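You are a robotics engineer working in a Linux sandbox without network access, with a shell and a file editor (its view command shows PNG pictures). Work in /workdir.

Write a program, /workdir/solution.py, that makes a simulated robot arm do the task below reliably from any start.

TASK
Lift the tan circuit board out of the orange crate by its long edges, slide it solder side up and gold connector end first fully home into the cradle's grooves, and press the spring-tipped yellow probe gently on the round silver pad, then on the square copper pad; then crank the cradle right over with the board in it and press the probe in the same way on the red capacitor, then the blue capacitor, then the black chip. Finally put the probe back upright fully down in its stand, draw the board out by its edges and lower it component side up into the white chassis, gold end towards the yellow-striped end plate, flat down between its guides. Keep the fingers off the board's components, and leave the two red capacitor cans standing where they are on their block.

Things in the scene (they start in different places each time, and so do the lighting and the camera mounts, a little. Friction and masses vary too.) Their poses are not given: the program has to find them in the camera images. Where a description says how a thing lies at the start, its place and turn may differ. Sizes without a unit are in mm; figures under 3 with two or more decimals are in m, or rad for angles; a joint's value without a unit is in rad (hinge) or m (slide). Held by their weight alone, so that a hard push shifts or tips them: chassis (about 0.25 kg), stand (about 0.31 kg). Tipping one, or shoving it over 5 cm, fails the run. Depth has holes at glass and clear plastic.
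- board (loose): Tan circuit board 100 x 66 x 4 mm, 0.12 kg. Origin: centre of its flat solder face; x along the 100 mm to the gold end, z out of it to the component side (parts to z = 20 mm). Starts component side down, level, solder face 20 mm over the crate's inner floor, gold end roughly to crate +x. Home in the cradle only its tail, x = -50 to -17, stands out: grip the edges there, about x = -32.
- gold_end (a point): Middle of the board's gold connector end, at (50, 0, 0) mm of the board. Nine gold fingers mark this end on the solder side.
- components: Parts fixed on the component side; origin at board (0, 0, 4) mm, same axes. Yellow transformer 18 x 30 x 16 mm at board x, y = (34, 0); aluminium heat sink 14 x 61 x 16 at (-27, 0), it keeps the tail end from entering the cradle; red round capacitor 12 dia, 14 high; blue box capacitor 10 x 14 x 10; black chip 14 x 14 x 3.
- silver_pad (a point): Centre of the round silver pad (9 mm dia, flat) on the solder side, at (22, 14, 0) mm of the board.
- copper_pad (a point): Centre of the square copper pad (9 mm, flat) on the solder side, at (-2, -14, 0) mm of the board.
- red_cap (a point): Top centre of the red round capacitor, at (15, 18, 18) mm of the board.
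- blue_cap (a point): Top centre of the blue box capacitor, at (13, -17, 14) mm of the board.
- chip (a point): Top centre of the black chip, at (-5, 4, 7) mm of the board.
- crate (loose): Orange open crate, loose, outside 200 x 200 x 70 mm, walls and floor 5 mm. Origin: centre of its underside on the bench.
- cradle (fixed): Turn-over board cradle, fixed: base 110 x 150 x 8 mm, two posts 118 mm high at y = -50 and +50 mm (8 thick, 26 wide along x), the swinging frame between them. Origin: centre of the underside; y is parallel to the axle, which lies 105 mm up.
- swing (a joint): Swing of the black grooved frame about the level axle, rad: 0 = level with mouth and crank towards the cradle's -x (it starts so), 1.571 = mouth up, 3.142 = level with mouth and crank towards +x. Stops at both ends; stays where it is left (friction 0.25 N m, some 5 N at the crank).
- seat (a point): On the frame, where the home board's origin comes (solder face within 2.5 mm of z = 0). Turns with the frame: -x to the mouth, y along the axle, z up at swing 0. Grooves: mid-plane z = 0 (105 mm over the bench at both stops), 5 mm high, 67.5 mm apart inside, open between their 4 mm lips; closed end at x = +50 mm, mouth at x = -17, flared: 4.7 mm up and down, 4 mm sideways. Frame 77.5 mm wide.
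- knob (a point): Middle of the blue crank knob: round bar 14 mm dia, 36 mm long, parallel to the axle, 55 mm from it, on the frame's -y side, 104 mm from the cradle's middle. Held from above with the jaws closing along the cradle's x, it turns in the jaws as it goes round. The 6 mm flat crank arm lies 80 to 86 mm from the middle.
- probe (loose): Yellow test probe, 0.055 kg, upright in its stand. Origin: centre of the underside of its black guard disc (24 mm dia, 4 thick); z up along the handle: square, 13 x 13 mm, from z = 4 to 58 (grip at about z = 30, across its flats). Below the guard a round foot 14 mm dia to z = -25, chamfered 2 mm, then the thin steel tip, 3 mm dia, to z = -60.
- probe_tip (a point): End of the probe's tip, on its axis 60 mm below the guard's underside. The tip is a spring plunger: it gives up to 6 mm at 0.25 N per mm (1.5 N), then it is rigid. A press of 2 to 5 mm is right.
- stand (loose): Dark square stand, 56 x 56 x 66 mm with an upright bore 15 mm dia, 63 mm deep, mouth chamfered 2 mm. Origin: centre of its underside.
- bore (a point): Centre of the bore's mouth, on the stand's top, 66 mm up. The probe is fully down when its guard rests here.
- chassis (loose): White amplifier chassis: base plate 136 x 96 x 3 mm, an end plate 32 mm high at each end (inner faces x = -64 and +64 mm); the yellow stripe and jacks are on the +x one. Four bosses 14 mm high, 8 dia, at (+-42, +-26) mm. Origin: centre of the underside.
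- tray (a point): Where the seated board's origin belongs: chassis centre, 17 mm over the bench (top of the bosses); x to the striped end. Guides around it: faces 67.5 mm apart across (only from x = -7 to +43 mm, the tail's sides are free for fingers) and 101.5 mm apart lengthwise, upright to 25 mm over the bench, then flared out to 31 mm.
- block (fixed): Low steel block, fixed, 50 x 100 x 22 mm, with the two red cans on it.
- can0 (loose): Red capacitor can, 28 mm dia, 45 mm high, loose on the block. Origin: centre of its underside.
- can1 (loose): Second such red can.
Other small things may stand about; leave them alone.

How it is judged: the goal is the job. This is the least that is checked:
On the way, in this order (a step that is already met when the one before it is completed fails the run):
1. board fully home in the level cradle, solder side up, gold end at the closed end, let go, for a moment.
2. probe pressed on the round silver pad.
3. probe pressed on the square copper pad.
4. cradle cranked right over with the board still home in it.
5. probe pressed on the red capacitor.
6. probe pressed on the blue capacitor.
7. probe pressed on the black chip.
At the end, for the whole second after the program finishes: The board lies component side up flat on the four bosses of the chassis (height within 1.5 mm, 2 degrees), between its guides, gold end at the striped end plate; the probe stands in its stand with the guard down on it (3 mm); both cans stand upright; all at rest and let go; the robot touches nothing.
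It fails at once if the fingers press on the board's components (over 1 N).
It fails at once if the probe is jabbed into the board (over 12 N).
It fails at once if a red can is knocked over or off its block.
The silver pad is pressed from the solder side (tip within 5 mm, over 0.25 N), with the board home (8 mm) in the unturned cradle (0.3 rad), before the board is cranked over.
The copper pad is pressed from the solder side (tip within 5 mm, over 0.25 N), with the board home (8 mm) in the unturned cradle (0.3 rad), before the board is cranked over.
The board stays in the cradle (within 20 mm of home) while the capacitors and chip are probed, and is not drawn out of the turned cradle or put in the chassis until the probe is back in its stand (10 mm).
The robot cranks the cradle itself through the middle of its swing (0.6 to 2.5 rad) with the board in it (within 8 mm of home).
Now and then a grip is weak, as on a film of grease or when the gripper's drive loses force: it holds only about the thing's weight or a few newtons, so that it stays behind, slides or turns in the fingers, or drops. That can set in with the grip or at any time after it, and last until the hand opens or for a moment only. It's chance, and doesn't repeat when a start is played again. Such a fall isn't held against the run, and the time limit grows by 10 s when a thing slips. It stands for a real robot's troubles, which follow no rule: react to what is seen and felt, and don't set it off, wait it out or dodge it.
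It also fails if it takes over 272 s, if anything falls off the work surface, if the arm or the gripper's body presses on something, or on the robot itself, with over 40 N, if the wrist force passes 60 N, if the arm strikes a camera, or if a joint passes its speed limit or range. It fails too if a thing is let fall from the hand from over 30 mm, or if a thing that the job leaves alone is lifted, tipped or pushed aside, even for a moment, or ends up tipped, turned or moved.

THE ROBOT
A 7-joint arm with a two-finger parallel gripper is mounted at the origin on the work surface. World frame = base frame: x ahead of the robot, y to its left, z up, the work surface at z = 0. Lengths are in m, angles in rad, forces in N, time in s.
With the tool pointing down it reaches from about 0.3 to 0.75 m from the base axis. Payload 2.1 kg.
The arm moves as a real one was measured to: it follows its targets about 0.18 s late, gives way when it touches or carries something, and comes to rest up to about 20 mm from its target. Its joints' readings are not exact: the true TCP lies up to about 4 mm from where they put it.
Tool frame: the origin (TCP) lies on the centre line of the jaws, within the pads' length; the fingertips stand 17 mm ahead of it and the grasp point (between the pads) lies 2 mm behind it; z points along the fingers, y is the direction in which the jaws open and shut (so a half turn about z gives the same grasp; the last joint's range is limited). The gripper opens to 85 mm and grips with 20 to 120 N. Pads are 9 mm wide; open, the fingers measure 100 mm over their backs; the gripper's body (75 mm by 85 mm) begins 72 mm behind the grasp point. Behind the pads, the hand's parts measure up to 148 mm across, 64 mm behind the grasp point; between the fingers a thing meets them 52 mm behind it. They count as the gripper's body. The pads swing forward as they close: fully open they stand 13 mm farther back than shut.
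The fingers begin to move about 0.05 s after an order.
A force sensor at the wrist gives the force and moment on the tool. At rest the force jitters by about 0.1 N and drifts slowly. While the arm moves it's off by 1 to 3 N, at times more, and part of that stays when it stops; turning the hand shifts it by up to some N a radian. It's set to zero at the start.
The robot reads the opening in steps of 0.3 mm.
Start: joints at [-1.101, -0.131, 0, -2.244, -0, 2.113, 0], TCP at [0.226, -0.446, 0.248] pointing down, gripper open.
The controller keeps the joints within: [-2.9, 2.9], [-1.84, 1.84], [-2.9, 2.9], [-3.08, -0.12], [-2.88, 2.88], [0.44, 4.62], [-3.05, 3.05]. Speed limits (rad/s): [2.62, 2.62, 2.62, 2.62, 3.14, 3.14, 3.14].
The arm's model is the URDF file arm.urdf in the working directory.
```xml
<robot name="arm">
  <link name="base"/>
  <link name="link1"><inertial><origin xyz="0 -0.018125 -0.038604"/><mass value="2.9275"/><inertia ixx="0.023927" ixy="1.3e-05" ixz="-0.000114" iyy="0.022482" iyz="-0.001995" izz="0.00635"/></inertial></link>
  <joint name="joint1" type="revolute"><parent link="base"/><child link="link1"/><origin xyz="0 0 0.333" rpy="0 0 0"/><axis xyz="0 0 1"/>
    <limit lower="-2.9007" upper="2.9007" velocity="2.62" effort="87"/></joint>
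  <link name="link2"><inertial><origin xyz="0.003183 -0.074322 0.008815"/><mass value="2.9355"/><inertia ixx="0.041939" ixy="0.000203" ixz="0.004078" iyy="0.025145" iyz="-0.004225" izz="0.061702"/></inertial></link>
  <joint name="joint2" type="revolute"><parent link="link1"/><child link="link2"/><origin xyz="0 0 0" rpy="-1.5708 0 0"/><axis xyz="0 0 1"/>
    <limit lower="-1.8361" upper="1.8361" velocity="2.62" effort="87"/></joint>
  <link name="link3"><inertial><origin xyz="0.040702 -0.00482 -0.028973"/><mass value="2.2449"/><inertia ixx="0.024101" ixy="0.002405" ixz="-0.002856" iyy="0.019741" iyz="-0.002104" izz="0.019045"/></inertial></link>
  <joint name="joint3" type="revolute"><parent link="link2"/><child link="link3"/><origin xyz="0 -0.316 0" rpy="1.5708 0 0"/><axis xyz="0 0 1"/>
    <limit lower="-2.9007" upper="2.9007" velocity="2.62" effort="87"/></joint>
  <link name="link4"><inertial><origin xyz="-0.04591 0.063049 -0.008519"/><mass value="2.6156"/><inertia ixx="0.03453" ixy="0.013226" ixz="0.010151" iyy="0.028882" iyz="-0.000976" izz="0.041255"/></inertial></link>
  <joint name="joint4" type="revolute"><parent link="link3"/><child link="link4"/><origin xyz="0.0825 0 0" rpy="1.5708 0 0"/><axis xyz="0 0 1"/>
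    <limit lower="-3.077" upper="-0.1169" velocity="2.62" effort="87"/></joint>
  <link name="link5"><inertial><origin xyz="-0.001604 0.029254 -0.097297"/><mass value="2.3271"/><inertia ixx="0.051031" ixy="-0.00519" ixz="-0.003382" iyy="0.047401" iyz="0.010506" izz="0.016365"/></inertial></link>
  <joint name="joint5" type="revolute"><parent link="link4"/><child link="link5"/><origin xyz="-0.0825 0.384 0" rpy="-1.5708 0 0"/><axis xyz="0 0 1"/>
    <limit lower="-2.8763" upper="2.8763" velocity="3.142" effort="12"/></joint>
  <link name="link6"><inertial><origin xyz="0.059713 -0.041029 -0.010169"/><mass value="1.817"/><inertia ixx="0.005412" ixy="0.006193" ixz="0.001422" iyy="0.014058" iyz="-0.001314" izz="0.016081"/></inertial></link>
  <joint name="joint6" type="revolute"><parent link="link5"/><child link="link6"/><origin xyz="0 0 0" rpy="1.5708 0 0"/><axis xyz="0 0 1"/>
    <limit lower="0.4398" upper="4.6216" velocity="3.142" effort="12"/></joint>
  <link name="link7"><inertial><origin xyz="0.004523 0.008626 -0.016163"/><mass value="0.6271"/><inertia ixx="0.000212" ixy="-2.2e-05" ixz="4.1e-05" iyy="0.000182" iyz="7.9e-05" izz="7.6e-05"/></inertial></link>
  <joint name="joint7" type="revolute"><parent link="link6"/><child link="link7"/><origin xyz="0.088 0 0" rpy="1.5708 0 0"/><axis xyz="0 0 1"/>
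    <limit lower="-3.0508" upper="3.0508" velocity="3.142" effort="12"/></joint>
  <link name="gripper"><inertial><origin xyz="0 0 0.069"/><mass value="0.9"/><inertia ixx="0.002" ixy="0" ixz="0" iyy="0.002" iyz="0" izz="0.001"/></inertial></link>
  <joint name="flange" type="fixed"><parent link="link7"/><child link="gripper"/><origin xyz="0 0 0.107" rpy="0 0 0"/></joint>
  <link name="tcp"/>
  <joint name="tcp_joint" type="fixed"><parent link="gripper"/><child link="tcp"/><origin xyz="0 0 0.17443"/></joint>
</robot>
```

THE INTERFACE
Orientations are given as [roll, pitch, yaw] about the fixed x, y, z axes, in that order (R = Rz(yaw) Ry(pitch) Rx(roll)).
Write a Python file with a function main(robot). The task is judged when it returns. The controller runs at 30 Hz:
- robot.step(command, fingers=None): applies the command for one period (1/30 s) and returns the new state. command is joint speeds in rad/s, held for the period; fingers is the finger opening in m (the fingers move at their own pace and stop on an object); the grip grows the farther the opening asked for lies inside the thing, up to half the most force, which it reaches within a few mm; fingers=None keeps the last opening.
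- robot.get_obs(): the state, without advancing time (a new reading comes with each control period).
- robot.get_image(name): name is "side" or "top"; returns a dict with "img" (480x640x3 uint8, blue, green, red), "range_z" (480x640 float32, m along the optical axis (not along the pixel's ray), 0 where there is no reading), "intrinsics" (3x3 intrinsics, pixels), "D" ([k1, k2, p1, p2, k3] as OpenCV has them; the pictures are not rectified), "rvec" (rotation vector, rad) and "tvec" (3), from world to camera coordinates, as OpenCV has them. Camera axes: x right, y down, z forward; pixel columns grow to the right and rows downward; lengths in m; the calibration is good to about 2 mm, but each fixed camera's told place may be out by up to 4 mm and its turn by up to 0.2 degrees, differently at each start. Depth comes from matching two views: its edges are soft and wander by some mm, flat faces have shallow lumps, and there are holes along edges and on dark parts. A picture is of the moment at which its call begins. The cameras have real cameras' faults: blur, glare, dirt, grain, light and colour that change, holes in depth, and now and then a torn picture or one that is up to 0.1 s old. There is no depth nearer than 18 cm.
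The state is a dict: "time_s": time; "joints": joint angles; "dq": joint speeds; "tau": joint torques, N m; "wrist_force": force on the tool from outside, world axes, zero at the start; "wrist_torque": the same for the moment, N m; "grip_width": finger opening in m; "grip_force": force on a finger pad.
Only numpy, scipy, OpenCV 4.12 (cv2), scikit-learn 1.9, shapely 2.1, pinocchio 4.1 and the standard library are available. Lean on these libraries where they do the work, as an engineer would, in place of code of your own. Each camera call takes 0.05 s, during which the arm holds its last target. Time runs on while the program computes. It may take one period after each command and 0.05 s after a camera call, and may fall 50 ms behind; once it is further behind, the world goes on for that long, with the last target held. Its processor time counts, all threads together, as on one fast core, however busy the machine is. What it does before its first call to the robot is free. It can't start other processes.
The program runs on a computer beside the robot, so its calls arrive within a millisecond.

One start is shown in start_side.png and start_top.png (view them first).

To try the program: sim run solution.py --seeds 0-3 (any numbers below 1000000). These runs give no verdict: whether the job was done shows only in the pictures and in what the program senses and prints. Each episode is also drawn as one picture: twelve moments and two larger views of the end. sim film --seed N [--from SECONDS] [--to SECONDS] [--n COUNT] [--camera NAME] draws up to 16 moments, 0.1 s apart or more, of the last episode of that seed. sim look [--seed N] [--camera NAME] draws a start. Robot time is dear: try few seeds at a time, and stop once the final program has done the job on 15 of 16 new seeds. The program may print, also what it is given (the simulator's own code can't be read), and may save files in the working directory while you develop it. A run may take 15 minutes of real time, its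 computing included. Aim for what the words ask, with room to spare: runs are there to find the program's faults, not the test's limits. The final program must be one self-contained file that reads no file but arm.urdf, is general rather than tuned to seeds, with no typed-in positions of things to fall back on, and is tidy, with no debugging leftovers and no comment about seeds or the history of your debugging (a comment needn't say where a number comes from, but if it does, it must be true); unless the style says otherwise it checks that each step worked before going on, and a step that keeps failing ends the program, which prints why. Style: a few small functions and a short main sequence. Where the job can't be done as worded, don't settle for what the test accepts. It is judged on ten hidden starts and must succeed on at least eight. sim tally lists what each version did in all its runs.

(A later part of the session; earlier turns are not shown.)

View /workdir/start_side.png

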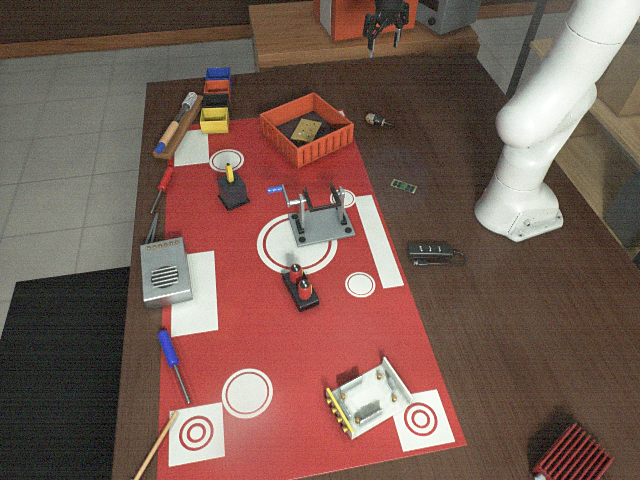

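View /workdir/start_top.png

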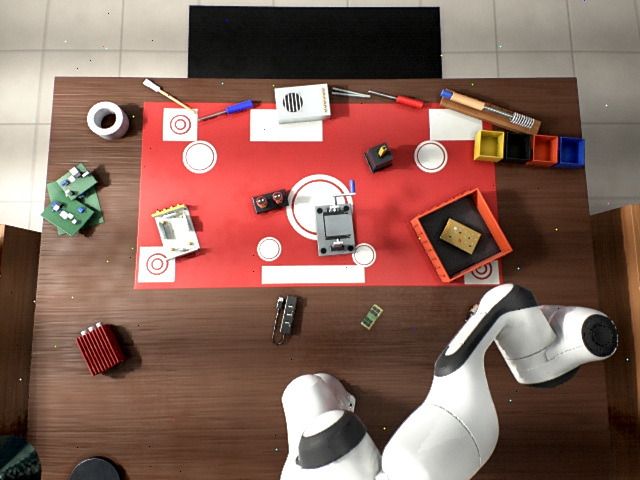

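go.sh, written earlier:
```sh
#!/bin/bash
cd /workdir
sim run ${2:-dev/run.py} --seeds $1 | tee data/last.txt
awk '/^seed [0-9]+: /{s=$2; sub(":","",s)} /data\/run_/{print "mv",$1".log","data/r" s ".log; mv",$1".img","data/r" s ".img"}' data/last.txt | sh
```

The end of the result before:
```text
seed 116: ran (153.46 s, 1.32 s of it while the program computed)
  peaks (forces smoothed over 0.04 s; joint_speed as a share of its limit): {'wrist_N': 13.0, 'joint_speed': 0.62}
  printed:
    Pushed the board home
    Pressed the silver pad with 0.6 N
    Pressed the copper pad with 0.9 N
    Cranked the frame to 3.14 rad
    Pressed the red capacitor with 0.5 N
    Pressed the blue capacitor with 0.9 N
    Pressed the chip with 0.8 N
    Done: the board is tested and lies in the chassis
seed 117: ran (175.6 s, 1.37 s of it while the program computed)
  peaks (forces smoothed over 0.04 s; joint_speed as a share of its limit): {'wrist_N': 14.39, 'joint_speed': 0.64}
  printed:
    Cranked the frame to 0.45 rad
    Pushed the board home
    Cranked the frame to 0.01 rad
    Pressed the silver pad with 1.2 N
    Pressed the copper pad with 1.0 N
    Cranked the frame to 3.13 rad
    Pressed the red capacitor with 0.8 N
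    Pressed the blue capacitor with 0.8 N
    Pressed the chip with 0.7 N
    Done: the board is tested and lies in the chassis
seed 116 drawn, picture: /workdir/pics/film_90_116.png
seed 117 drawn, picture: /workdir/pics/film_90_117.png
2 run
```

```bash
cd /workdir && sim run solution.py --seeds 120-123 | cut -c1-170 | grep -v drawn
```

```text
seed 120: ran (156.61 s, 1.38 s of it while the program computed)
  peaks (forces smoothed over 0.04 s; joint_speed as a share of its limit): {'wrist_N': 16.69, 'joint_speed': 0.56}
  printed:
    Pushed the board home
    Pressed the silver pad with 0.5 N
    Pressed the copper pad with 0.7 N
    Cranked the frame to 3.14 rad
    Pressed the red capacitor with 1.1 N
    Pressed the blue capacitor with 0.9 N
    Pressed the chip with 0.9 N
    Done: the board is tested and lies in the chassis
seed 121: ran (81.21 s, 1.64 s of it while the program computed)
  peaks (forces smoothed over 0.04 s; joint_speed as a share of its limit): {'wrist_N': 10.45, 'joint_speed': 0.54}
  printed:
    Again: the board is not home in the cradle
    Again: the board is not home in the cradle
    Again: the board is not home in the cradle
    Again: the board is not home in the cradle
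    Stopped: the board keeps slipping
seed 122: ran (151.87 s, 1.24 s of it while the program computed)
  peaks (forces smoothed over 0.04 s; joint_speed as a share of its limit): {'wrist_N': 12.59, 'joint_speed': 0.53}
  printed:
    Pushed the board home
    Pressed the silver pad with 0.6 N
    Pressed the copper pad with 0.8 N
    Cranked the frame to 3.14 rad
    Pressed the red capacitor with 1.0 N
    Pressed the blue capacitor with 0.8 N
    Pressed the chip with 0.7 N
    Done: the board is tested and lies in the chassis
seed 123: ran (174.17 s, 4.17 s of it while the program computed)
  peaks (forces smoothed over 0.04 s; joint_speed as a share of its limit): {'wrist_N': 14.24, 'joint_speed': 0.79}
  printed:
    Again: the grip gave way as the board was lifted
    Pushed the board home
    Again: the grip is weak
    Pressed the silver pad with 0.7 N
    Pressed the copper pad with 0.7 N
    Cranked the frame to 3.14 rad
    Pressed the red capacitor with 1.1 N
    Pressed the blue capacitor with 0.6 N
    Pressed the chip with 0.4 N
    Done: the board is tested and lies in the chassis
4 run
```

```bash
cd /workdir && cat > dev/f5.py <<'E'
import sys; sys.dont_write_bytecode=True; sys.path.insert(0,'/workdir/dev')
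import run; S=run.S
run.FAULTS+=[('probe',1,0,None,0),('load',2,0,None,0)]
main=run.main
E
dev/go.sh 121 dev/f5.py | cut -c1-150; cat > dev/t.py <<'E'
import sys; sys.path.insert(0,'dev'); from ov import *
L,_=pickle.load(open('data/r121.log','rb')); V,sc=looks(121); T=sc.seat()
K=L[(L[:,3]<.14)&(L[:,0]>27)]
for r in K[::8]: print('%.1f'%r[0],apply(inv(T),r[1:4])*1e3,r[9:12]@T[:3,:3],'%.1f %.0f'%(r[15]*1e3,r[16]))
ims=[]
for v in V:
    if v.l['by'] in('check_home','look_twice'):
        print(v.l['name'],sc.short_of_home(v)); ims.append(draw(v,[(board_shape(T),T),(CRADLE,sc.cradle)],at(T,0,0,0),6,50))
cv2.imwrite('pics/t.png',np.hstack(ims[:3]))
E
OMP_NUM_THREADS=1 python dev/t.py
```

View /workdir/pics/t.png

```text
seed 121: ran (40.73 s, 1.36 s of it while the program computed)
  peaks (forces smoothed over 0.04 s; joint_speed as a share of its limit): {'wrist_N': 9.96, 'joint_speed': 0.54}
  printed:
      35.0 Again: the board is not home in the cradle
    data/run_492692
seed 121 drawn, picture: /workdir/pics/film_95_121.png
1 run
27.7 [-105.     0.6  -31.7] [-0.3  0.1  1.8] 62.1 65
28.0 [-105.1    0.7  -28.9] [-0.5  0.4  0.2] 62.1 65
28.2 [-104.8   -0.2  -15.2] [0.7 0.6 1.6] 62.1 65
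28.5 [-104.9   -0.    -1.7] [-0.1  0.3  1.1] 62.1 65
28.8 [-105.2    0.8   -3.9] [-0.1  0.1  1.2] 62.1 65
29.0 [-105.1    0.4   -2.8] [ 0.3 -0.3  1.4] 62.1 65
29.3 [-104.1    0.    -2.7] [-0.4  0.6  1.1] 62.1 65
29.6 [-99.3  -0.9  -2.7] [-0.1 -0.   0. ] 62.1 65
29.8 [-92.6  -0.1  -2.8] [0.1 0.1 1. ] 62.1 65
30.1 [-88.3   0.   -3. ] [-0.4  0.2  0.7] 62.1 65
30.4 [-82.  -0.  -3.] [-0.3  0.3  1.3] 62.1 65
30.6 [-76.3   0.1  -2.8] [-0.3  0.2  0.7] 62.1 65
30.9 [-71.6  -0.   -2.9] [-0.5  0.4  0.4] 62.1 65
31.2 [-65.9   0.1  -2.8] [-0.3 -0.   1. ] 62.1 65
31.4 [-60.6   0.   -2.8] [-0.5  0.1  0.2] 62.1 65
31.7 [-55.4  -0.   -2.7] [-0.6 -0.   1. ] 62.1 65
32.0 [-49.9  -0.1  -2.7] [0.  0.9 0.7] 62.1 65
32.2 [-44.7  -0.   -2.7] [0.  0.  0.5] 62.1 65
32.5 [-39.3   0.1  -2.8] [-0.6  0.5  0.7] 62.1 65
32.8 [-33.9  -0.1  -2.7] [-0.  -0.3  0.3] 62.1 65
33.0 [-32.6  -0.4  -2.9] [-3.7 -0.4  1. ] 62.1 65
33.3 [-32.2  -0.5  -3.3] [-8.  -0.4  1. ] 62.1 65
33.6 [-33.2  -1.   -2.2] [-0.1 -0.4 -0.1] 67.2 0
33.8 [-34.1   0.   -4.7] [-0.4 -0.2 -0.2] 78.0 0
34.1 [-34.1  -0.3  -5.1] [-0.1 -0.2  0.7] 78.0 0
34.4 [-33.6  -0.9 -31.9] [-0.5 -0.1  0.5] 78.0 0
side 0.004716177261788116
top 0.001245144206118167
side 0.0046431760013854835
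```

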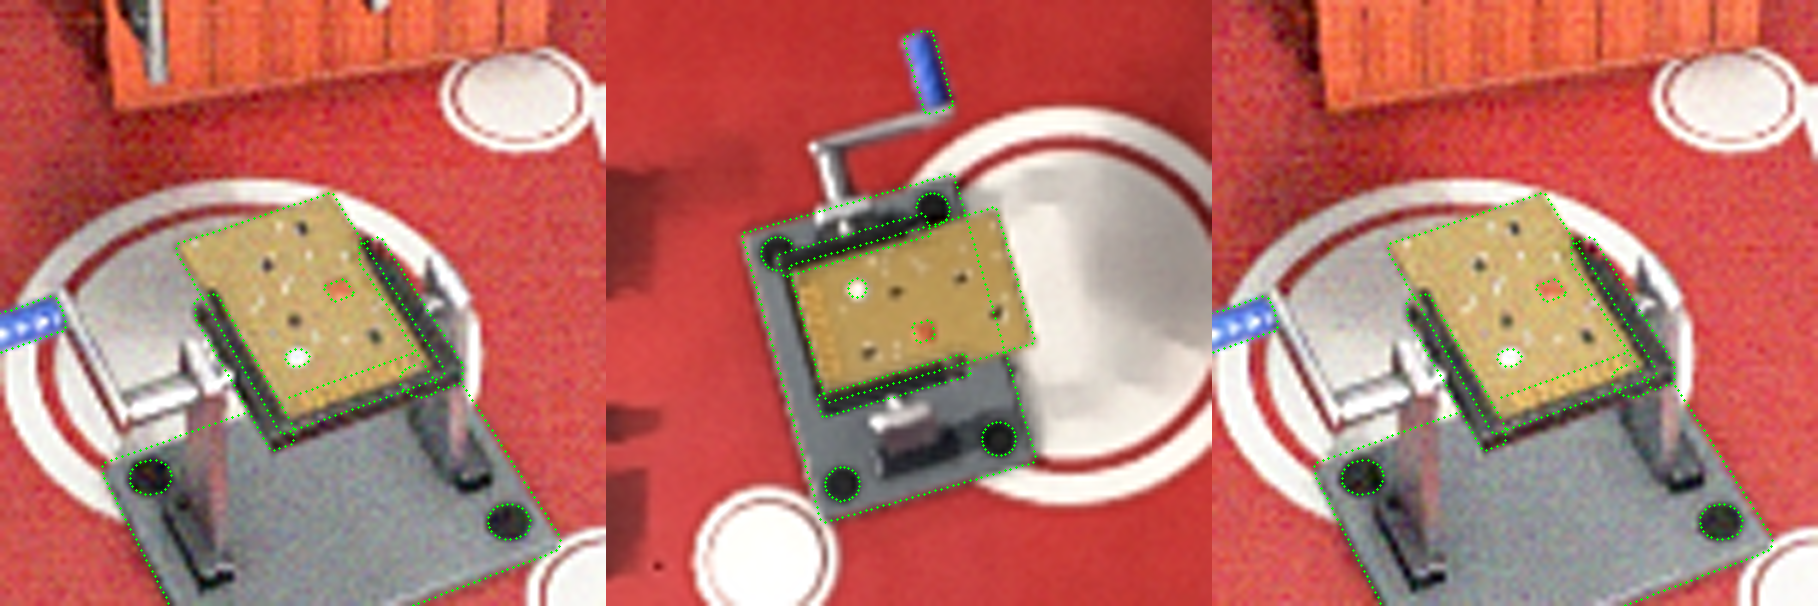

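```bash
cd /workdir && cat > /tmp/e.py <<'E'
import sys,re; sys.path.insert(0,'dev'); from ed import Ed
e=Ed()
e.between('''        parts = [box(-50, -49''','''        return gap if board_shows''','''        marks = board_shape(seat)[1:]
        gaps = np.arange(-2, 60) * MM
        poses = np.array([seat @ pose(-gap) for gap in gaps])
        tan_tail = np.array([tan_share(view, T, (-47, -44), 2) for T in poses])
        outline_shows = edge_scores([view], marks, poses) + 0.5 * edge_scores([view], [TAIL_END], poses)
        gap = gaps[np.argmax(outline_shows * (0.5 + tan_tail))]
        gap, _ = fit(lambda x: [(view, marks, seat @ pose(-x[0], x[1]))], [gap, 0], np.array([0.005, 0.002]))
''')
e.rep("PLATE = box(-50, 50, -33, 33, 0, 4)","PLATE, TAIL_END = box(-50, 50, -33, 33, 0, 4), box(-50, -49, -33, 33, 0, 4)")
e.rep("def check_home(self):","def check_home(self, tolerance=7 * MM):")
e.rep("gap > 4.5 * MM:","gap > tolerance:")
e.rep('''    if met is None or abs(short) > 4 * MM:
''','''    felt_home = met is not None and abs(short) < 4 * MM
    if not felt_home:
''')
e.rep('''    scene.check_home()
    print("Pushed''','''    scene.check_home(7 * MM if felt_home else 3 * MM)
    print("Pushed''')
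e.rep("def check_home(self, tolerance=7 * MM):","def check_home(self, tolerance):")
e.rep('''    crank(arm, scene, stop)
    scene.check_home()''','''    crank(arm, scene, stop)
    scene.check_home(7 * MM)''')
e.save()
E
python /tmp/e.py; cat > dev/sh.py <<'E'
import sys; sys.path.insert(0,'dev'); from ov import *
for seed in (6,7,8,9,12,13,14,15,16,17,104,105,110,117,121):
    V,sc=looks(seed); n=0
    for v in V:
        if v.l['name']=='side' and v.l['by']=='check_home':
            sc.swing=[.394,0,np.pi][n] if seed==117 else [0,np.pi][n]; n+=1
            out=[]; s0=sc.seat()
            for sh in (0,10,25,45):
                sc.seat=lambda:s0@pose(sh*MM); g=sc.short_of_home(v); out.append(None if g is None else round(float(g)*1e3,1))
            del sc.seat
            print(seed,round(v.l['t']),out)
E
OMP_NUM_THREADS=1 python dev/sh.py
```

```text
6 35 [-0.7, 9.3, 24.3, 44.3]
6 83 [1.7, 11.7, 26.7, 46.7]
7 35 [-0.7, 9.3, 24.3, 44.3]
7 90 [1.3, 11.3, 26.3, 46.3]
8 35 [0.7, 10.7, 25.7, 45.7]
8 83 [1.2, 11.2, 26.2, 46.2]
9 39 [0.4, 10.4, 25.4, 45.4]
9 89 [0.5, 10.5, 25.5, 45.5]
12 36 [0.6, 10.6, -2.0, 18.0]
12 85 [0.4, 10.4, 25.4, 45.4]
13 41 [0.5, 10.5, 25.5, 45.5]
13 90 [0.6, 10.6, 25.6, 45.6]
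14 38 [-0.1, 9.9, -3.7, 16.4]
14 86 [0.5, 10.5, 25.5, 45.5]
15 71 [1.0, 11.0, -1.9, 18.1]
15 121 [0.5, 10.5, 25.5, 45.5]
16 37 [1.2, 11.2, -2.7, 17.3]
16 87 [1.1, 11.1, 26.1, 46.1]
17 36 [0.3, 10.3, 25.3, 45.3]
17 52 [1.3, 11.3, 26.3, 46.3]
104 38 [-0.1, 9.9, -3.1, 16.9]
105 37 [-0.1, 9.9, 3.6, 15.8]
105 54 [0.0, 10.0, 25.0, 45.0]
110 72 [0.4, 10.4, 25.4, 45.4]
117 49 [0.2, 10.2, 25.2, 45.2]
117 63 [-0.4, 9.6, -2.1, 17.5]
117 79 [0.7, 10.7, 25.7, 45.7]
121 35 [0.7, 10.7, 25.7, 45.7]
```

```bash
cd /workdir && cat > /tmp/e.py <<'E'
import sys,re; sys.path.insert(0,'dev'); from ed import Ed
e=Ed()
e.between('''        tan_tail = np.array''','''        gap, _ = fit(''','''        tan_ends = np.array([tan_share(view, T, (-46, -43), 2) - tan_share(view, T, (-57, -60), 2) for T in poses])
        gap = gaps[np.argmax(edge_scores([view], marks, poses) * (1 + tan_ends))]
''')
e.rep("PLATE, TAIL_END = box(-50, 50, -33, 33, 0, 4), box(-50, -49, -33, 33, 0, 4)","PLATE = box(-50, 50, -33, 33, 0, 4)")
e.save()
E
python /tmp/e.py; OMP_NUM_THREADS=1 python dev/sh.py;  OMP_NUM_THREADS=1 python - <<'E'
import sys; sys.path.insert(0,'/workdir/dev'); from sc import *
o=[]
for i in range(32):
    sc=S.Scene(R(i)); v=sc.look(); o.append(sc.short_of_home(v))
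print(o)
E
```

```text
6 35 [-0.7, 9.3, 24.3, 44.3]
6 83 [1.7, 11.7, 26.7, 46.7]
7 35 [-0.7, 9.3, 24.3, 44.3]
7 90 [1.3, 11.3, 26.3, 46.3]
8 35 [0.7, 10.7, 25.7, 45.7]
8 83 [1.2, 11.2, 26.2, 46.2]
9 39 [0.4, 10.4, 25.4, 45.4]
9 89 [0.5, 10.5, 25.5, 45.5]
12 36 [0.7, 10.7, 25.7, 45.7]
12 85 [0.3, 10.3, 25.3, 45.3]
13 41 [0.5, 10.5, 25.5, 45.5]
13 90 [0.6, 10.6, 25.6, 45.6]
14 38 [-0.1, 9.9, 24.9, 44.9]
14 86 [0.5, 10.5, 25.5, 45.5]
15 71 [1.0, 11.0, 26.0, 46.0]
15 121 [0.5, 10.5, 25.5, 45.5]
16 37 [1.1, 11.1, 26.1, 46.1]
16 87 [1.1, 11.1, 26.1, 46.1]
17 36 [0.3, 10.3, 25.3, 45.3]
17 52 [1.3, 11.3, 26.3, 46.3]
104 38 [-0.4, 9.6, 24.6, 44.6]
105 37 [-0.1, 9.9, 24.9, 44.9]
105 54 [0.1, 10.1, 25.1, 45.1]
110 72 [0.4, 10.4, 25.4, 45.4]
117 49 [0.2, 10.2, 25.2, 45.2]
117 63 [-0.4, 9.6, 24.6, 44.6]
117 79 [0.7, 10.7, 25.7, 45.7]
121 35 [0.7, 10.7, 25.7, 45.7]
[None, None, None, None, None, None, None, None, None, None, None, None, None, None, None, None, None, None, None, None, None, None, None, None, None, None, None, None, None, None, None, None]
```

```bash
cd /workdir && cat > /tmp/e.py <<'E'
import sys,re; sys.path.insert(0,'dev'); from ed import Ed
e=Ed()
e.rep('''def see_held_probe(arm, scene):
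    """The probe's pose in the hand: arm.held itself, unless the side camera sees that it has slid or turned."""''',
'''def glance_at_probe(arm, scene):
    """The probe's pose in the hand: arm.held itself, unless the side camera sees that it has slid or turned."""''')
e.rep('''def check_held_probe''','''def see_held_probe(arm, scene):
    """The probe's pose in the hand; a shift has to show against a second background as well."""
    if glance_at_probe(arm, scene) is arm.held:
        return arm.held
    arm.shift(30 * MM * UP)
    return glance_at_probe(arm, scene)


def check_held_probe''')
e.save()
E
python /tmp/e.py; OMP_NUM_THREADS=1 python - <<'E'
import sys; sys.path.insert(0,'/workdir/dev'); from sc import *
from solution import *
o=[]
for i in range(32):
    sc=S.Scene(R(i)); v=sc.look(); h=apply(sc.stand, np.outer([95, 105, 115], MM * UP))
    o.append((round(float(yellowness(v.colour(v.project(h)[None])).mean()),2),round(float(tan_share(v,sc.board,range(-10,46,5),0)),2)))
print(o)
E
sed -n '/^def press/,$p' solution.py
```

```text
[(0.43, 0.86), (0.39, 0.98), (0.39, 0.73), (0.45, 0.98), (0.44, 0.99), (0.43, 0.99), (0.36, 0.89), (0.43, 0.98), (0.42, 0.97), (0.39, 0.97), (0.35, 0.93), (0.29, 0.78), (0.44, 0.98), (0.4, 0.98), (0.41, 0.98), (0.4, 0.92), (0.41, 0.96), (0.41, 0.98), (0.33, 0.98), (0.39, 0.97), (0.41, 0.97), (0.41, 0.99), (0.38, 0.97), (0.36, 0.95), (0.38, 0.96), (0.42, 0.99), (0.37, 0.97), (0.41, 0.97), (0.38, 0.98), (0.35, 0.96), (0.41, 0.99), (0.27, 0.98)]
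def press(arm, scene, name):
    """Press the tip on a point of the board until its spring has given by PRESS; True if the force bears that out."""
    hand = pose(*(at(scene.seat(), *TEST_POINTS[name]) + PROBE_TIP * UP)) @ inv(arm.held)
    expected = contact = hand[2, 3]
    arm.over(hand)
    check_held_probe(arm, scene)
    arm.go(moved(hand, 8 * MM * UP))
    arm.settle()
    heights, forces, rest = [], [], arm.force(8)[2]
    while arm.goal[2] > max(contact, expected - 3 * MM) - PRESS and arm.force()[2] < rest + 3:
        arm.tick(arm.goal - np.r_[0.005 * DT * UP, 0, 0, 0])
        heights.append(arm.position()[2])
        forces.append(arm.force(1)[2])
        contact = contact_height(heights, forces, expected)
    arm.wait(0.5)
    felt = arm.force(10)[2] - np.median([rest] + [f for z, f in zip(heights, forces) if z > contact])
    print(f"Pressed the {name} with {felt:.1f} N")
    arm.rise()
    return 0.3 < felt < 2.5


def return_probe(arm, scene):
    """Lower the probe into its stand until the guard rests on it."""
    seated = scene.stand @ pose(z=STAND_TOP * MM)
    for _ in range(TRIES):
        arm.rise()
        hand = seated @ inv(see_held_probe(arm, scene))
        if not arm.empty():
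            arm.over(hand, max(TRAVEL_Z, hand[2, 3] + 0.129))
            hand = seated @ inv(see_held_probe(arm, scene))
        if arm.empty():
            return
        arm.go(moved(hand, 31 * MM * UP))
        arm.settle()
        arm.feel(-UP, 45 * MM, 0.015, 2.5, give=0.004)
        if arm.position()[2] < hand[2, 3] + 8 * MM:
            return
    raise Failed("the probe does not go into its stand")


def probe(arm, scene, *names):
    """Press the probe on the board's points in turn and put it back; after a slip, grip it afresh in its stand."""
    todo = list(names)
    for _ in range(TRIES):
        try:
            take_probe(arm, scene)
            while todo:
                if not any(press(arm, scene, todo[0]) for _ in range(2)):
                    raise Slipped(f"the {todo[0]} was not felt")
                todo.pop(0)
        except Slipped as trouble:
            print("Again:", trouble)
        if arm.held is not None:
            return_probe(arm, scene)
        arm.release(PROBE_OPEN)
        arm.over(down(scene.stand[:3, 3], arm.goal[5]))
        if not scene.probe_in_stand():
            raise Failed("the probe has fallen outside its stand")
        if not todo:
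            return
    raise Failed("the probe keeps slipping")


def main(robot):
    arm = Arm(robot)
    try:
        arm.park()
        scene = Scene(robot)
        calibrate(arm, scene)
        handle_board(arm, scene, present, 0.0)
        probe(arm, scene, "silver pad", "copper pad")
        handle_board(arm, scene, present, np.pi)
        probe(arm, scene, "red capacitor", "blue capacitor", "chip")
        handle_board(arm, scene, fit_into_chassis)
        print("Done: the board is tested and lies in the chassis")
    except Failed as trouble:
        print("Stopped:", trouble)
```

```bash
cd /workdir && awk 'length>120' solution.py; sim run solution.py --seeds 124-127 | cut -c1-170 | grep -v drawn
```

```text
seed 124: ran (154.53 s, 1.27 s of it while the program computed)
  peaks (forces smoothed over 0.04 s; joint_speed as a share of its limit): {'wrist_N': 16.41, 'joint_speed': 0.59}
  printed:
    Pushed the board home
    Pressed the silver pad with 0.9 N
    Pressed the copper pad with 0.5 N
    Cranked the frame to 3.14 rad
    Pressed the red capacitor with 0.9 N
    Pressed the blue capacitor with 0.7 N
    Pressed the chip with 0.7 N
    Done: the board is tested and lies in the chassis
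seed 125: ran (152.74 s, 1.38 s of it while the program computed)
  peaks (forces smoothed over 0.04 s; joint_speed as a share of its limit): {'wrist_N': 15.16, 'joint_speed': 0.64}
  printed:
    Pushed the board home
    Pressed the silver pad with 1.0 N
    Pressed the copper pad with 0.9 N
    Cranked the frame to 3.13 rad
    Pressed the red capacitor with 0.9 N
    Pressed the blue capacitor with 0.5 N
    Pressed the chip with 0.7 N
    Done: the board is tested and lies in the chassis
seed 126: ran (154.82 s, 1.26 s of it while the program computed)
  peaks (forces smoothed over 0.04 s; joint_speed as a share of its limit): {'wrist_N': 15.69, 'joint_speed': 0.64}
  printed:
    Pushed the board home
    Pressed the silver pad with 0.9 N
    Pressed the copper pad with 1.0 N
    Cranked the frame to 3.14 rad
    Pressed the red capacitor with 0.7 N
    Pressed the blue capacitor with 0.7 N
    Pressed the chip with 0.9 N
    Done: the board is tested and lies in the chassis
seed 127: ran (154.07 s, 1.37 s of it while the program computed)
  peaks (forces smoothed over 0.04 s; joint_speed as a share of its limit): {'wrist_N': 13.09, 'joint_speed': 0.63}
  printed:
    Again: the grip is weak
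    Pushed the board home
    Pressed the silver pad with 0.4 N
    Pressed the copper pad with 0.8 N
    Cranked the frame to 3.14 rad
    Pressed the red capacitor with 0.7 N
    Pressed the blue capacitor with 0.8 N
    Pressed the chip with 0.9 N
    Done: the board is tested and lies in the chassis
4 run
```

```bash
cd /workdir && sim run solution.py --seeds 128-131 | cut -c1-170 | grep -v drawn
```

```text
seed 128: ran (185.89 s, 4.12 s of it while the program computed)
  peaks (forces smoothed over 0.04 s; joint_speed as a share of its limit): {'wrist_N': 12.68, 'joint_speed': 0.63}
  printed:
    Again: the board moved in the fingers
    Pushed the board home
    Pressed the silver pad with 0.8 N
    Pressed the copper pad with 0.8 N
    Cranked the frame to 3.14 rad
    Pressed the red capacitor with 0.5 N
    Pressed the blue capacitor with 1.0 N
    Pressed the chip with 0.7 N
    Done: the board is tested and lies in the chassis
seed 129: ran (155.38 s, 1.35 s of it while the program computed)
  peaks (forces smoothed over 0.04 s; joint_speed as a share of its limit): {'wrist_N': 15.11, 'joint_speed': 0.63}
  printed:
    Pushed the board home
    Pressed the silver pad with 0.8 N
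    Pressed the copper pad with 0.9 N
    Cranked the frame to 3.13 rad
    Pressed the red capacitor with 1.0 N
    Pressed the blue capacitor with 0.5 N
    Pressed the chip with 0.6 N
    Done: the board is tested and lies in the chassis
seed 130: ran (172.66 s, 4.19 s of it while the program computed)
  peaks (forces smoothed over 0.04 s; joint_speed as a share of its limit): {'wrist_N': 13.5, 'joint_speed': 0.79}
  printed:
    Again: the grip gave way as the board was lifted
    Pushed the board home
    Pressed the silver pad with 0.8 N
    Pressed the copper pad with 0.5 N
    Cranked the frame to 3.14 rad
    Pressed the red capacitor with 0.6 N
    Pressed the blue capacitor with 0.8 N
    Pressed the chip with 0.9 N
    Done: the board is tested and lies in the chassis
seed 131: ran (149.69 s, 1.39 s of it while the program computed)
  peaks (forces smoothed over 0.04 s; joint_speed as a share of its limit): {'wrist_N': 14.79, 'joint_speed': 0.62}
  printed:
    Pushed the board home
    Pressed the silver pad with 0.6 N
    Pressed the copper pad with 0.5 N
    Cranked the frame to 3.13 rad
    Pressed the red capacitor with 0.7 N
    Pressed the blue capacitor with 0.7 N
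    Pressed the chip with 1.0 N
    Done: the board is tested and lies in the chassis
4 run
```

```bash
cd /workdir && sim film --seed 128 --from 22 --to 44 --n 12 --camera side; sim run solution.py --seeds 132-135 | cut -c1-170 | grep -v drawn
```

```text
picture: /workdir/pics/part_5_128.png
seed 132: ran (155.4 s, 1.33 s of it while the program computed)
  peaks (forces smoothed over 0.04 s; joint_speed as a share of its limit): {'wrist_N': 17.5, 'joint_speed': 0.57}
  printed:
    Pushed the board home
    Pressed the silver pad with 0.7 N
    Pressed the copper pad with 0.9 N
    Cranked the frame to 3.14 rad
    Pressed the red capacitor with 0.8 N
    Pressed the blue capacitor with 0.3 N
    Pressed the chip with 0.5 N
    Again: the grip is weak
    Again: the grip is weak
    Done: the board is tested and lies in the chassis
seed 133: ran (154.58 s, 1.32 s of it while the program computed)
  peaks (forces smoothed over 0.04 s; joint_speed as a share of its limit): {'wrist_N': 16.4, 'joint_speed': 0.6}
  printed:
    Pushed the board home
    Pressed the silver pad with 0.9 N
    Pressed the copper pad with 0.7 N
    Cranked the frame to 3.14 rad
    Again: the grip is weak
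    Pressed the red capacitor with 0.7 N
    Pressed the blue capacitor with 0.4 N
    Pressed the chip with 1.0 N
    Done: the board is tested and lies in the chassis
seed 134: ran (157.06 s, 1.29 s of it while the program computed)
  peaks (forces smoothed over 0.04 s; joint_speed as a share of its limit): {'wrist_N': 15.83, 'joint_speed': 0.62}
  printed:
    Pushed the board home
    Pressed the silver pad with 0.9 N
    Pressed the copper pad with 1.2 N
    Cranked the frame to 3.13 rad
    Pressed the red capacitor with 0.6 N
    Pressed the blue capacitor with 0.6 N
    Pressed the chip with 0.8 N
    Done: the board is tested and lies in the chassis
seed 135: ran (179.15 s, 1.4 s of it while the program computed)
  peaks (forces smoothed over 0.04 s; joint_speed as a share of its limit): {'wrist_N': 17.45, 'joint_speed': 0.62}
  printed:
    Again: the grip is weak
    Pushed the board home
    Pressed the silver pad with 0.4 N
    Pressed the copper pad with 0.9 N
    Cranked the frame to 3.14 rad
    Again: the probe moved in the fingers
    Pressed the red capacitor with 0.9 N
    Pressed the blue capacitor with 0.8 N
    Pressed the chip with 0.8 N
    Done: the board is tested and lies in the chassis
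4 run
```

View /workdir/pics/part_5_128.png

```bash
cd /workdir && sim run solution.py --seeds 136-139 | cut -c1-170 | grep -v drawn; sim tally | tail -9
```

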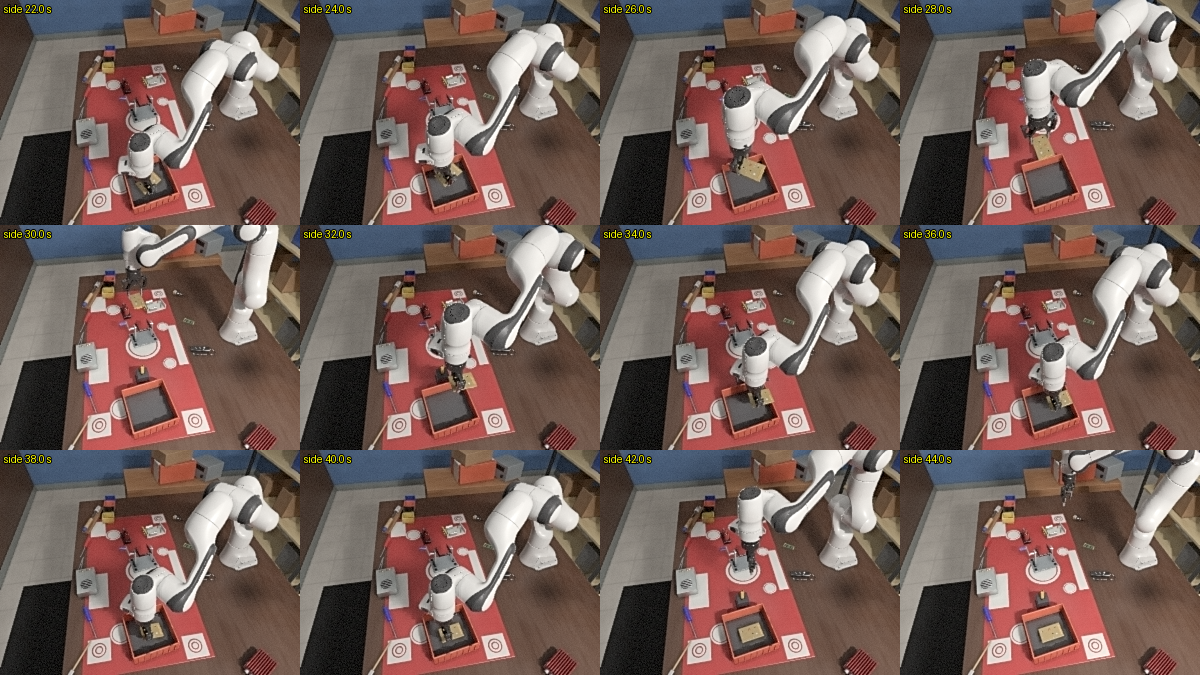

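```text
seed 136: ran (154.1 s, 1.33 s of it while the program computed)
  peaks (forces smoothed over 0.04 s; joint_speed as a share of its limit): {'wrist_N': 13.59, 'joint_speed': 0.64}
  printed:
    Pushed the board home
    Pressed the silver pad with 1.1 N
    Pressed the copper pad with 1.0 N
    Cranked the frame to 3.14 rad
    Pressed the red capacitor with 1.1 N
    Pressed the blue capacitor with 1.0 N
    Pressed the chip with 0.9 N
    Done: the board is tested and lies in the chassis
seed 137: ran (150.42 s, 1.29 s of it while the program computed)
  peaks (forces smoothed over 0.04 s; joint_speed as a share of its limit): {'wrist_N': 13.88, 'joint_speed': 0.64}
  printed:
    Pushed the board home
    Pressed the silver pad with 0.8 N
    Pressed the copper pad with 0.6 N
    Cranked the frame to 3.14 rad
    Pressed the red capacitor with 1.2 N
    Pressed the blue capacitor with 0.6 N
    Pressed the chip with 0.9 N
    Done: the board is tested and lies in the chassis
seed 138: ran (151.93 s, 1.33 s of it while the program computed)
  peaks (forces smoothed over 0.04 s; joint_speed as a share of its limit): {'wrist_N': 12.88, 'joint_speed': 0.53}
  printed:
    Pushed the board home
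    Pressed the silver pad with 1.1 N
    Pressed the copper pad with 0.9 N
    Cranked the frame to 3.13 rad
    Pressed the red capacitor with 0.7 N
    Pressed the blue capacitor with 1.1 N
    Pressed the chip with 1.1 N
    Done: the board is tested and lies in the chassis
seed 139: ran (154.32 s, 1.28 s of it while the program computed)
  peaks (forces smoothed over 0.04 s; joint_speed as a share of its limit): {'wrist_N': 16.82, 'joint_speed': 0.64}
  printed:
    Pushed the board home
    Again: the grip is weak
    Pressed the silver pad with 0.7 N
    Pressed the copper pad with 0.9 N
    Cranked the frame to 3.14 rad
    Pressed the red capacitor with 0.9 N
    Pressed the blue capacitor with 0.8 N
    Pressed the chip with 1.0 N
    Done: the board is tested and lies in the chassis
4 run
version 16, solution.py: 4 runs, on seeds 108-111; peak wrist force 16 N, highest fall 0 mm, largest shift of a thing to be left alone 2 mm
version 17, dev/f5.py: 1 runs, on seeds 110; peak wrist force 8 N, highest fall 0 mm, largest shift of a thing to be left alone 0 mm
version 18, dev/f5.py: 2 runs, on seeds 110; peak wrist force 8 N, highest fall 0 mm, largest shift of a thing to be left alone 0 mm
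version 19, solution.py: 8 runs, on seeds 112-119; peak wrist force 16 N, highest fall 0 mm, largest shift of a thing to be left alone 0 mm
version 20, dev/cap2.py: 1 runs, on seeds 117; peak wrist force 1 N, highest fall 0 mm, largest shift of a thing to be left alone 0 mm
version 21, dev/f7.py: 1 runs, on seeds 117; peak wrist force 14 N, highest fall 0 mm, largest shift of a thing to be left alone 0 mm
version 22, solution.py: 6 runs, on seeds 116-117,120-123; peak wrist force 17 N, highest fall 0 mm, largest shift of a thing to be left alone 0 mm
version 23, dev/f5.py: 1 runs, on seeds 121; peak wrist force 10 N, highest fall 0 mm, largest shift of a thing to be left alone 0 mm
version 24, solution.py as it stands: 16 runs, on seeds 124-139; peak wrist force 18 N, highest fall 0 mm, largest shift of a thing to be left alone 1 mm
```

```bash
cd /workdir && python - <<'E'
import cv2,glob,numpy as np
o=[]
for s in range(124,140):
    f=max(glob.glob(f'pics/film_*_{s}.png'),key=lambda p:int(p.split('_')[1])); im=cv2.imread(f)[675+100:1125,600+170:600+470]
    im=cv2.resize(im,None,fx=1.65,fy=1.65,interpolation=cv2.INTER_CUBIC); cv2.putText(im,str(s),(5,22),0,.8,(255,255,255),2); o.append(im)
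for k in (0,1): cv2.imwrite(f'pics/end{k}.png',np.vstack([np.hstack(o[8*k+i:8*k+i+4]) for i in (0,4)]))
E
grep -n "#" solution.py | cut -c1-150; grep -nic "seed\|debug" solution.py; wc -l solution.py
```

View /workdir/pics/end0.png

View /workdir/pics/end1.png

```text
18:CLEARLY = 1.05  # a thing counts as moved only if its outline shows this much better in the new place
31:# ---------------------------------------------------------------- geometry
81:# Shapes are lists of convex parts in the thing's own frame; later parts hide earlier ones.
83:SEAT_X = -17.5  # the home board's origin, from the axle
111:# ---------------------------------------------------------------- vision
469:# ---------------------------------------------------------------- arm
471:# The arm acts like a damped spring in its joints and at its flange, working against dry friction.
476:WRIST_LEVER = 0.29  # from the point that the wrist moment is taken about to the fingertips
477:HAND_MOMENT = 1.55  # of the gripper's weight about that point when the tool is level
509:        self.held = None  # pose in the hand of the thing it holds
556:        # Across the tool, the moment is a much steadier measure of the force than the force reading is.
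675:# ---------------------------------------------------------------- calibration
677:FINGERTIP = 17  # ahead of the TCP when the fingers are shut
678:RAIL_TOUCH, END_TOUCH = 22.3, 24.9  # the TCP's cradle y and x when the shut fingers touch a rail or the closed end
706:# ---------------------------------------------------------------- crank
709:KNOB_DEPTH = 3  # of the TCP below the knob, which rolls towards the fingertips on its way up
710:MOUTH_RAISED = 0.47  # swing at which a board in front of the mouth clears the probe in its stand
723:        # The soft arm lags behind; its lead is kept tangent to the circle, so that it does not strain the axle.
786:# ---------------------------------------------------------------- board
790:DRAW = 72 * MM  # from home to just clear of the cradle's mouth
809:        arm.shift(5 * MM * UP)  # the fingertips are on the floor and will swing forward as they close
894:        # The board's weight turns the hinge only part of the way; leaning the hand brings it upright.
915:        # Rolling slantwise towards the robot's base keeps the leaning hand within reach.
1013:# ---------------------------------------------------------------- probe
1016:PROBE_TIP = 60 * MM  # below the guard
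0
1161 solution.py
```

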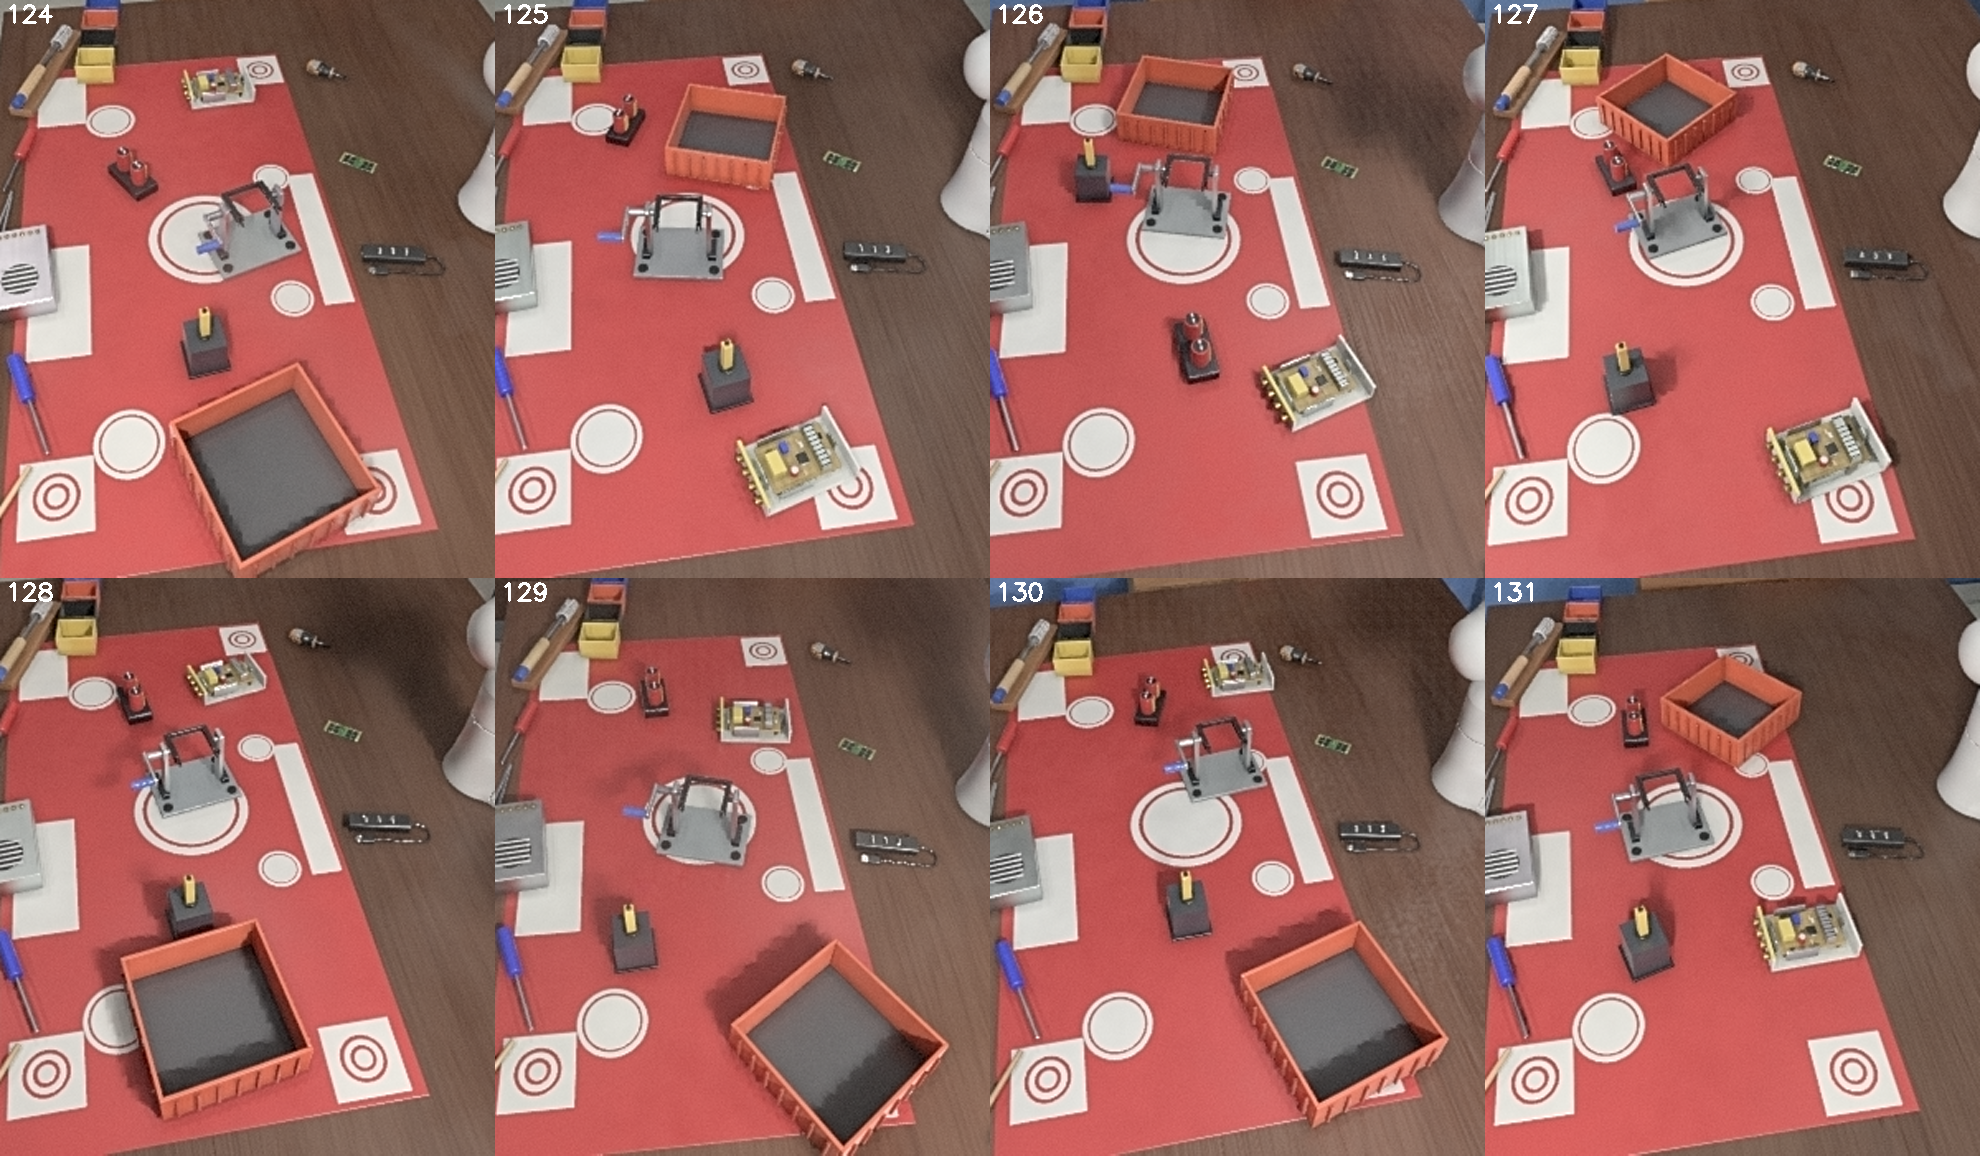

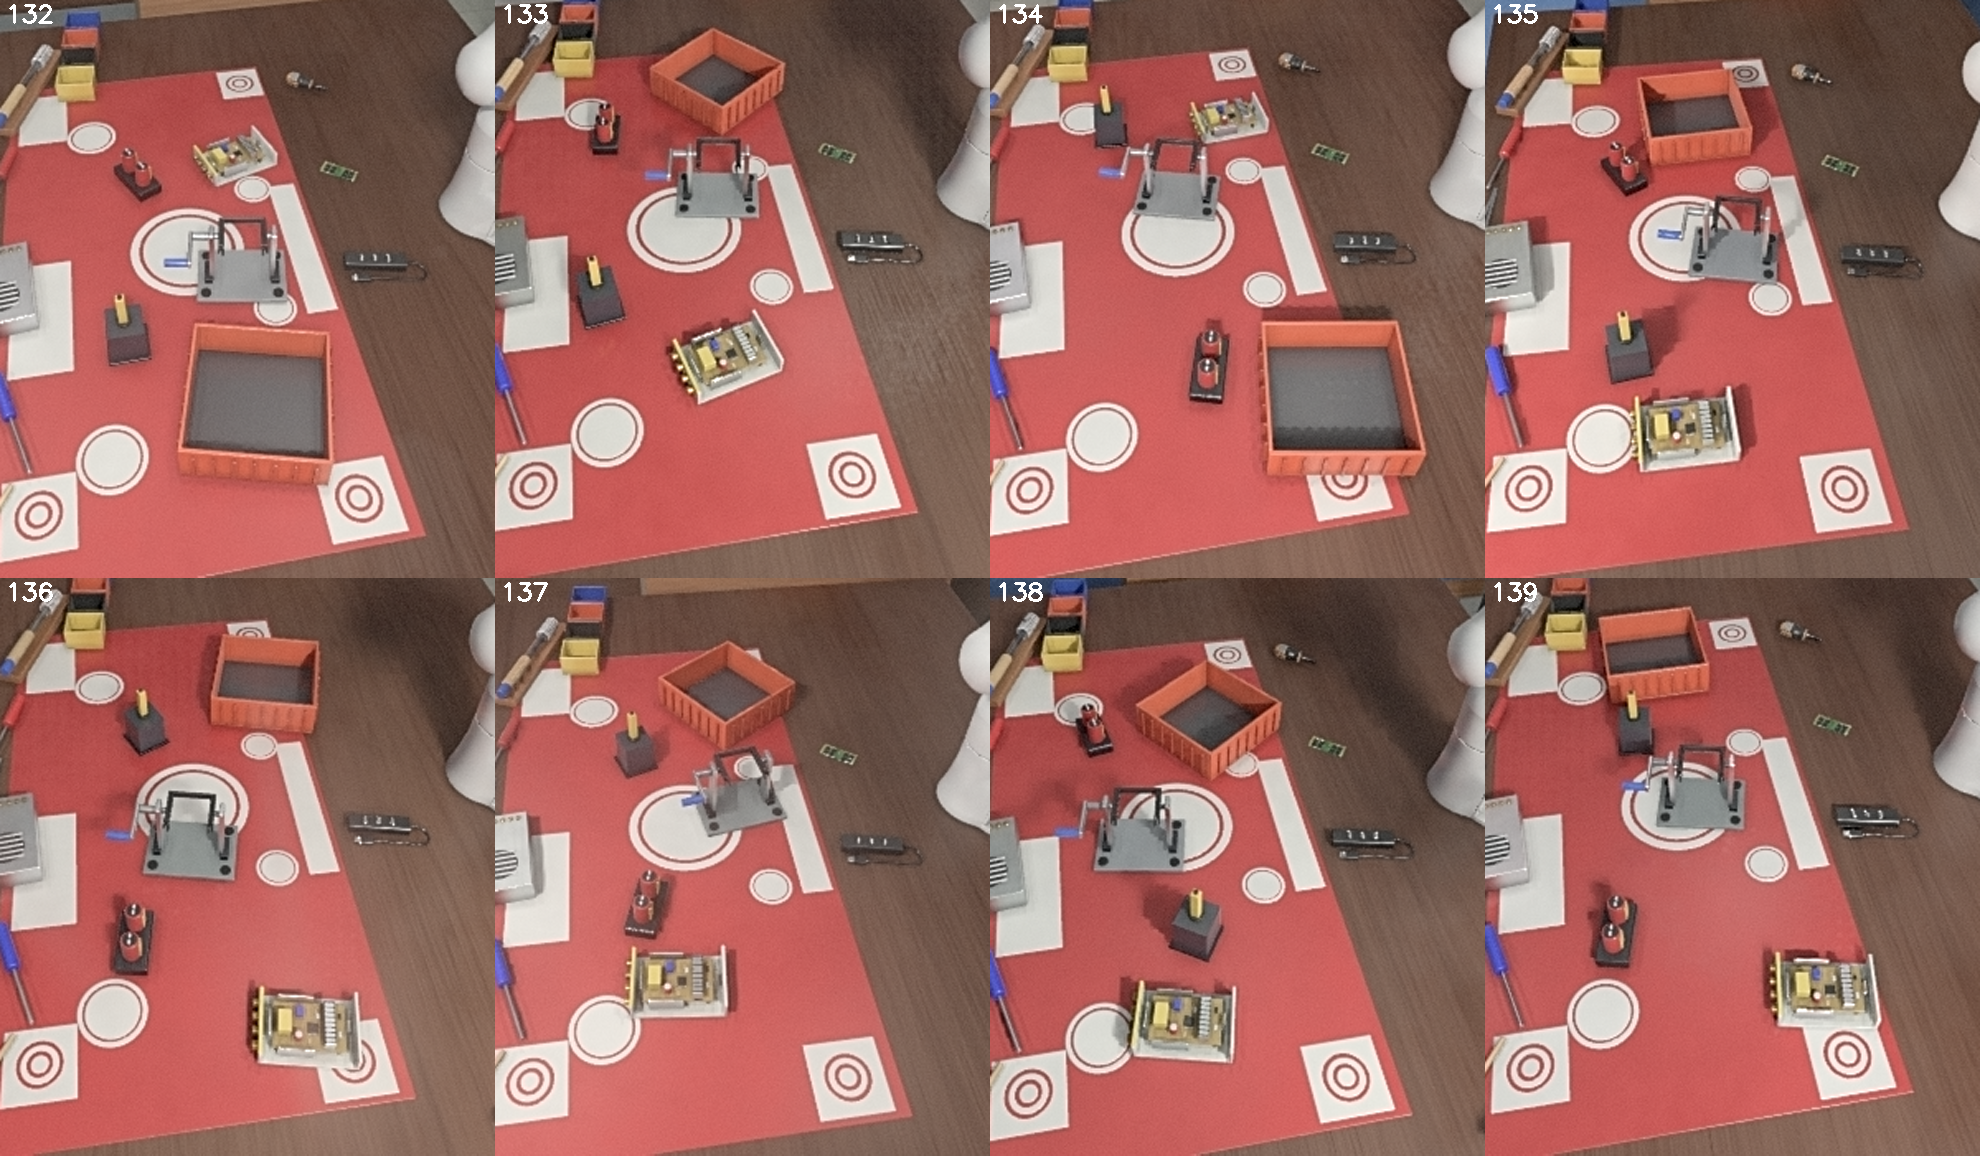

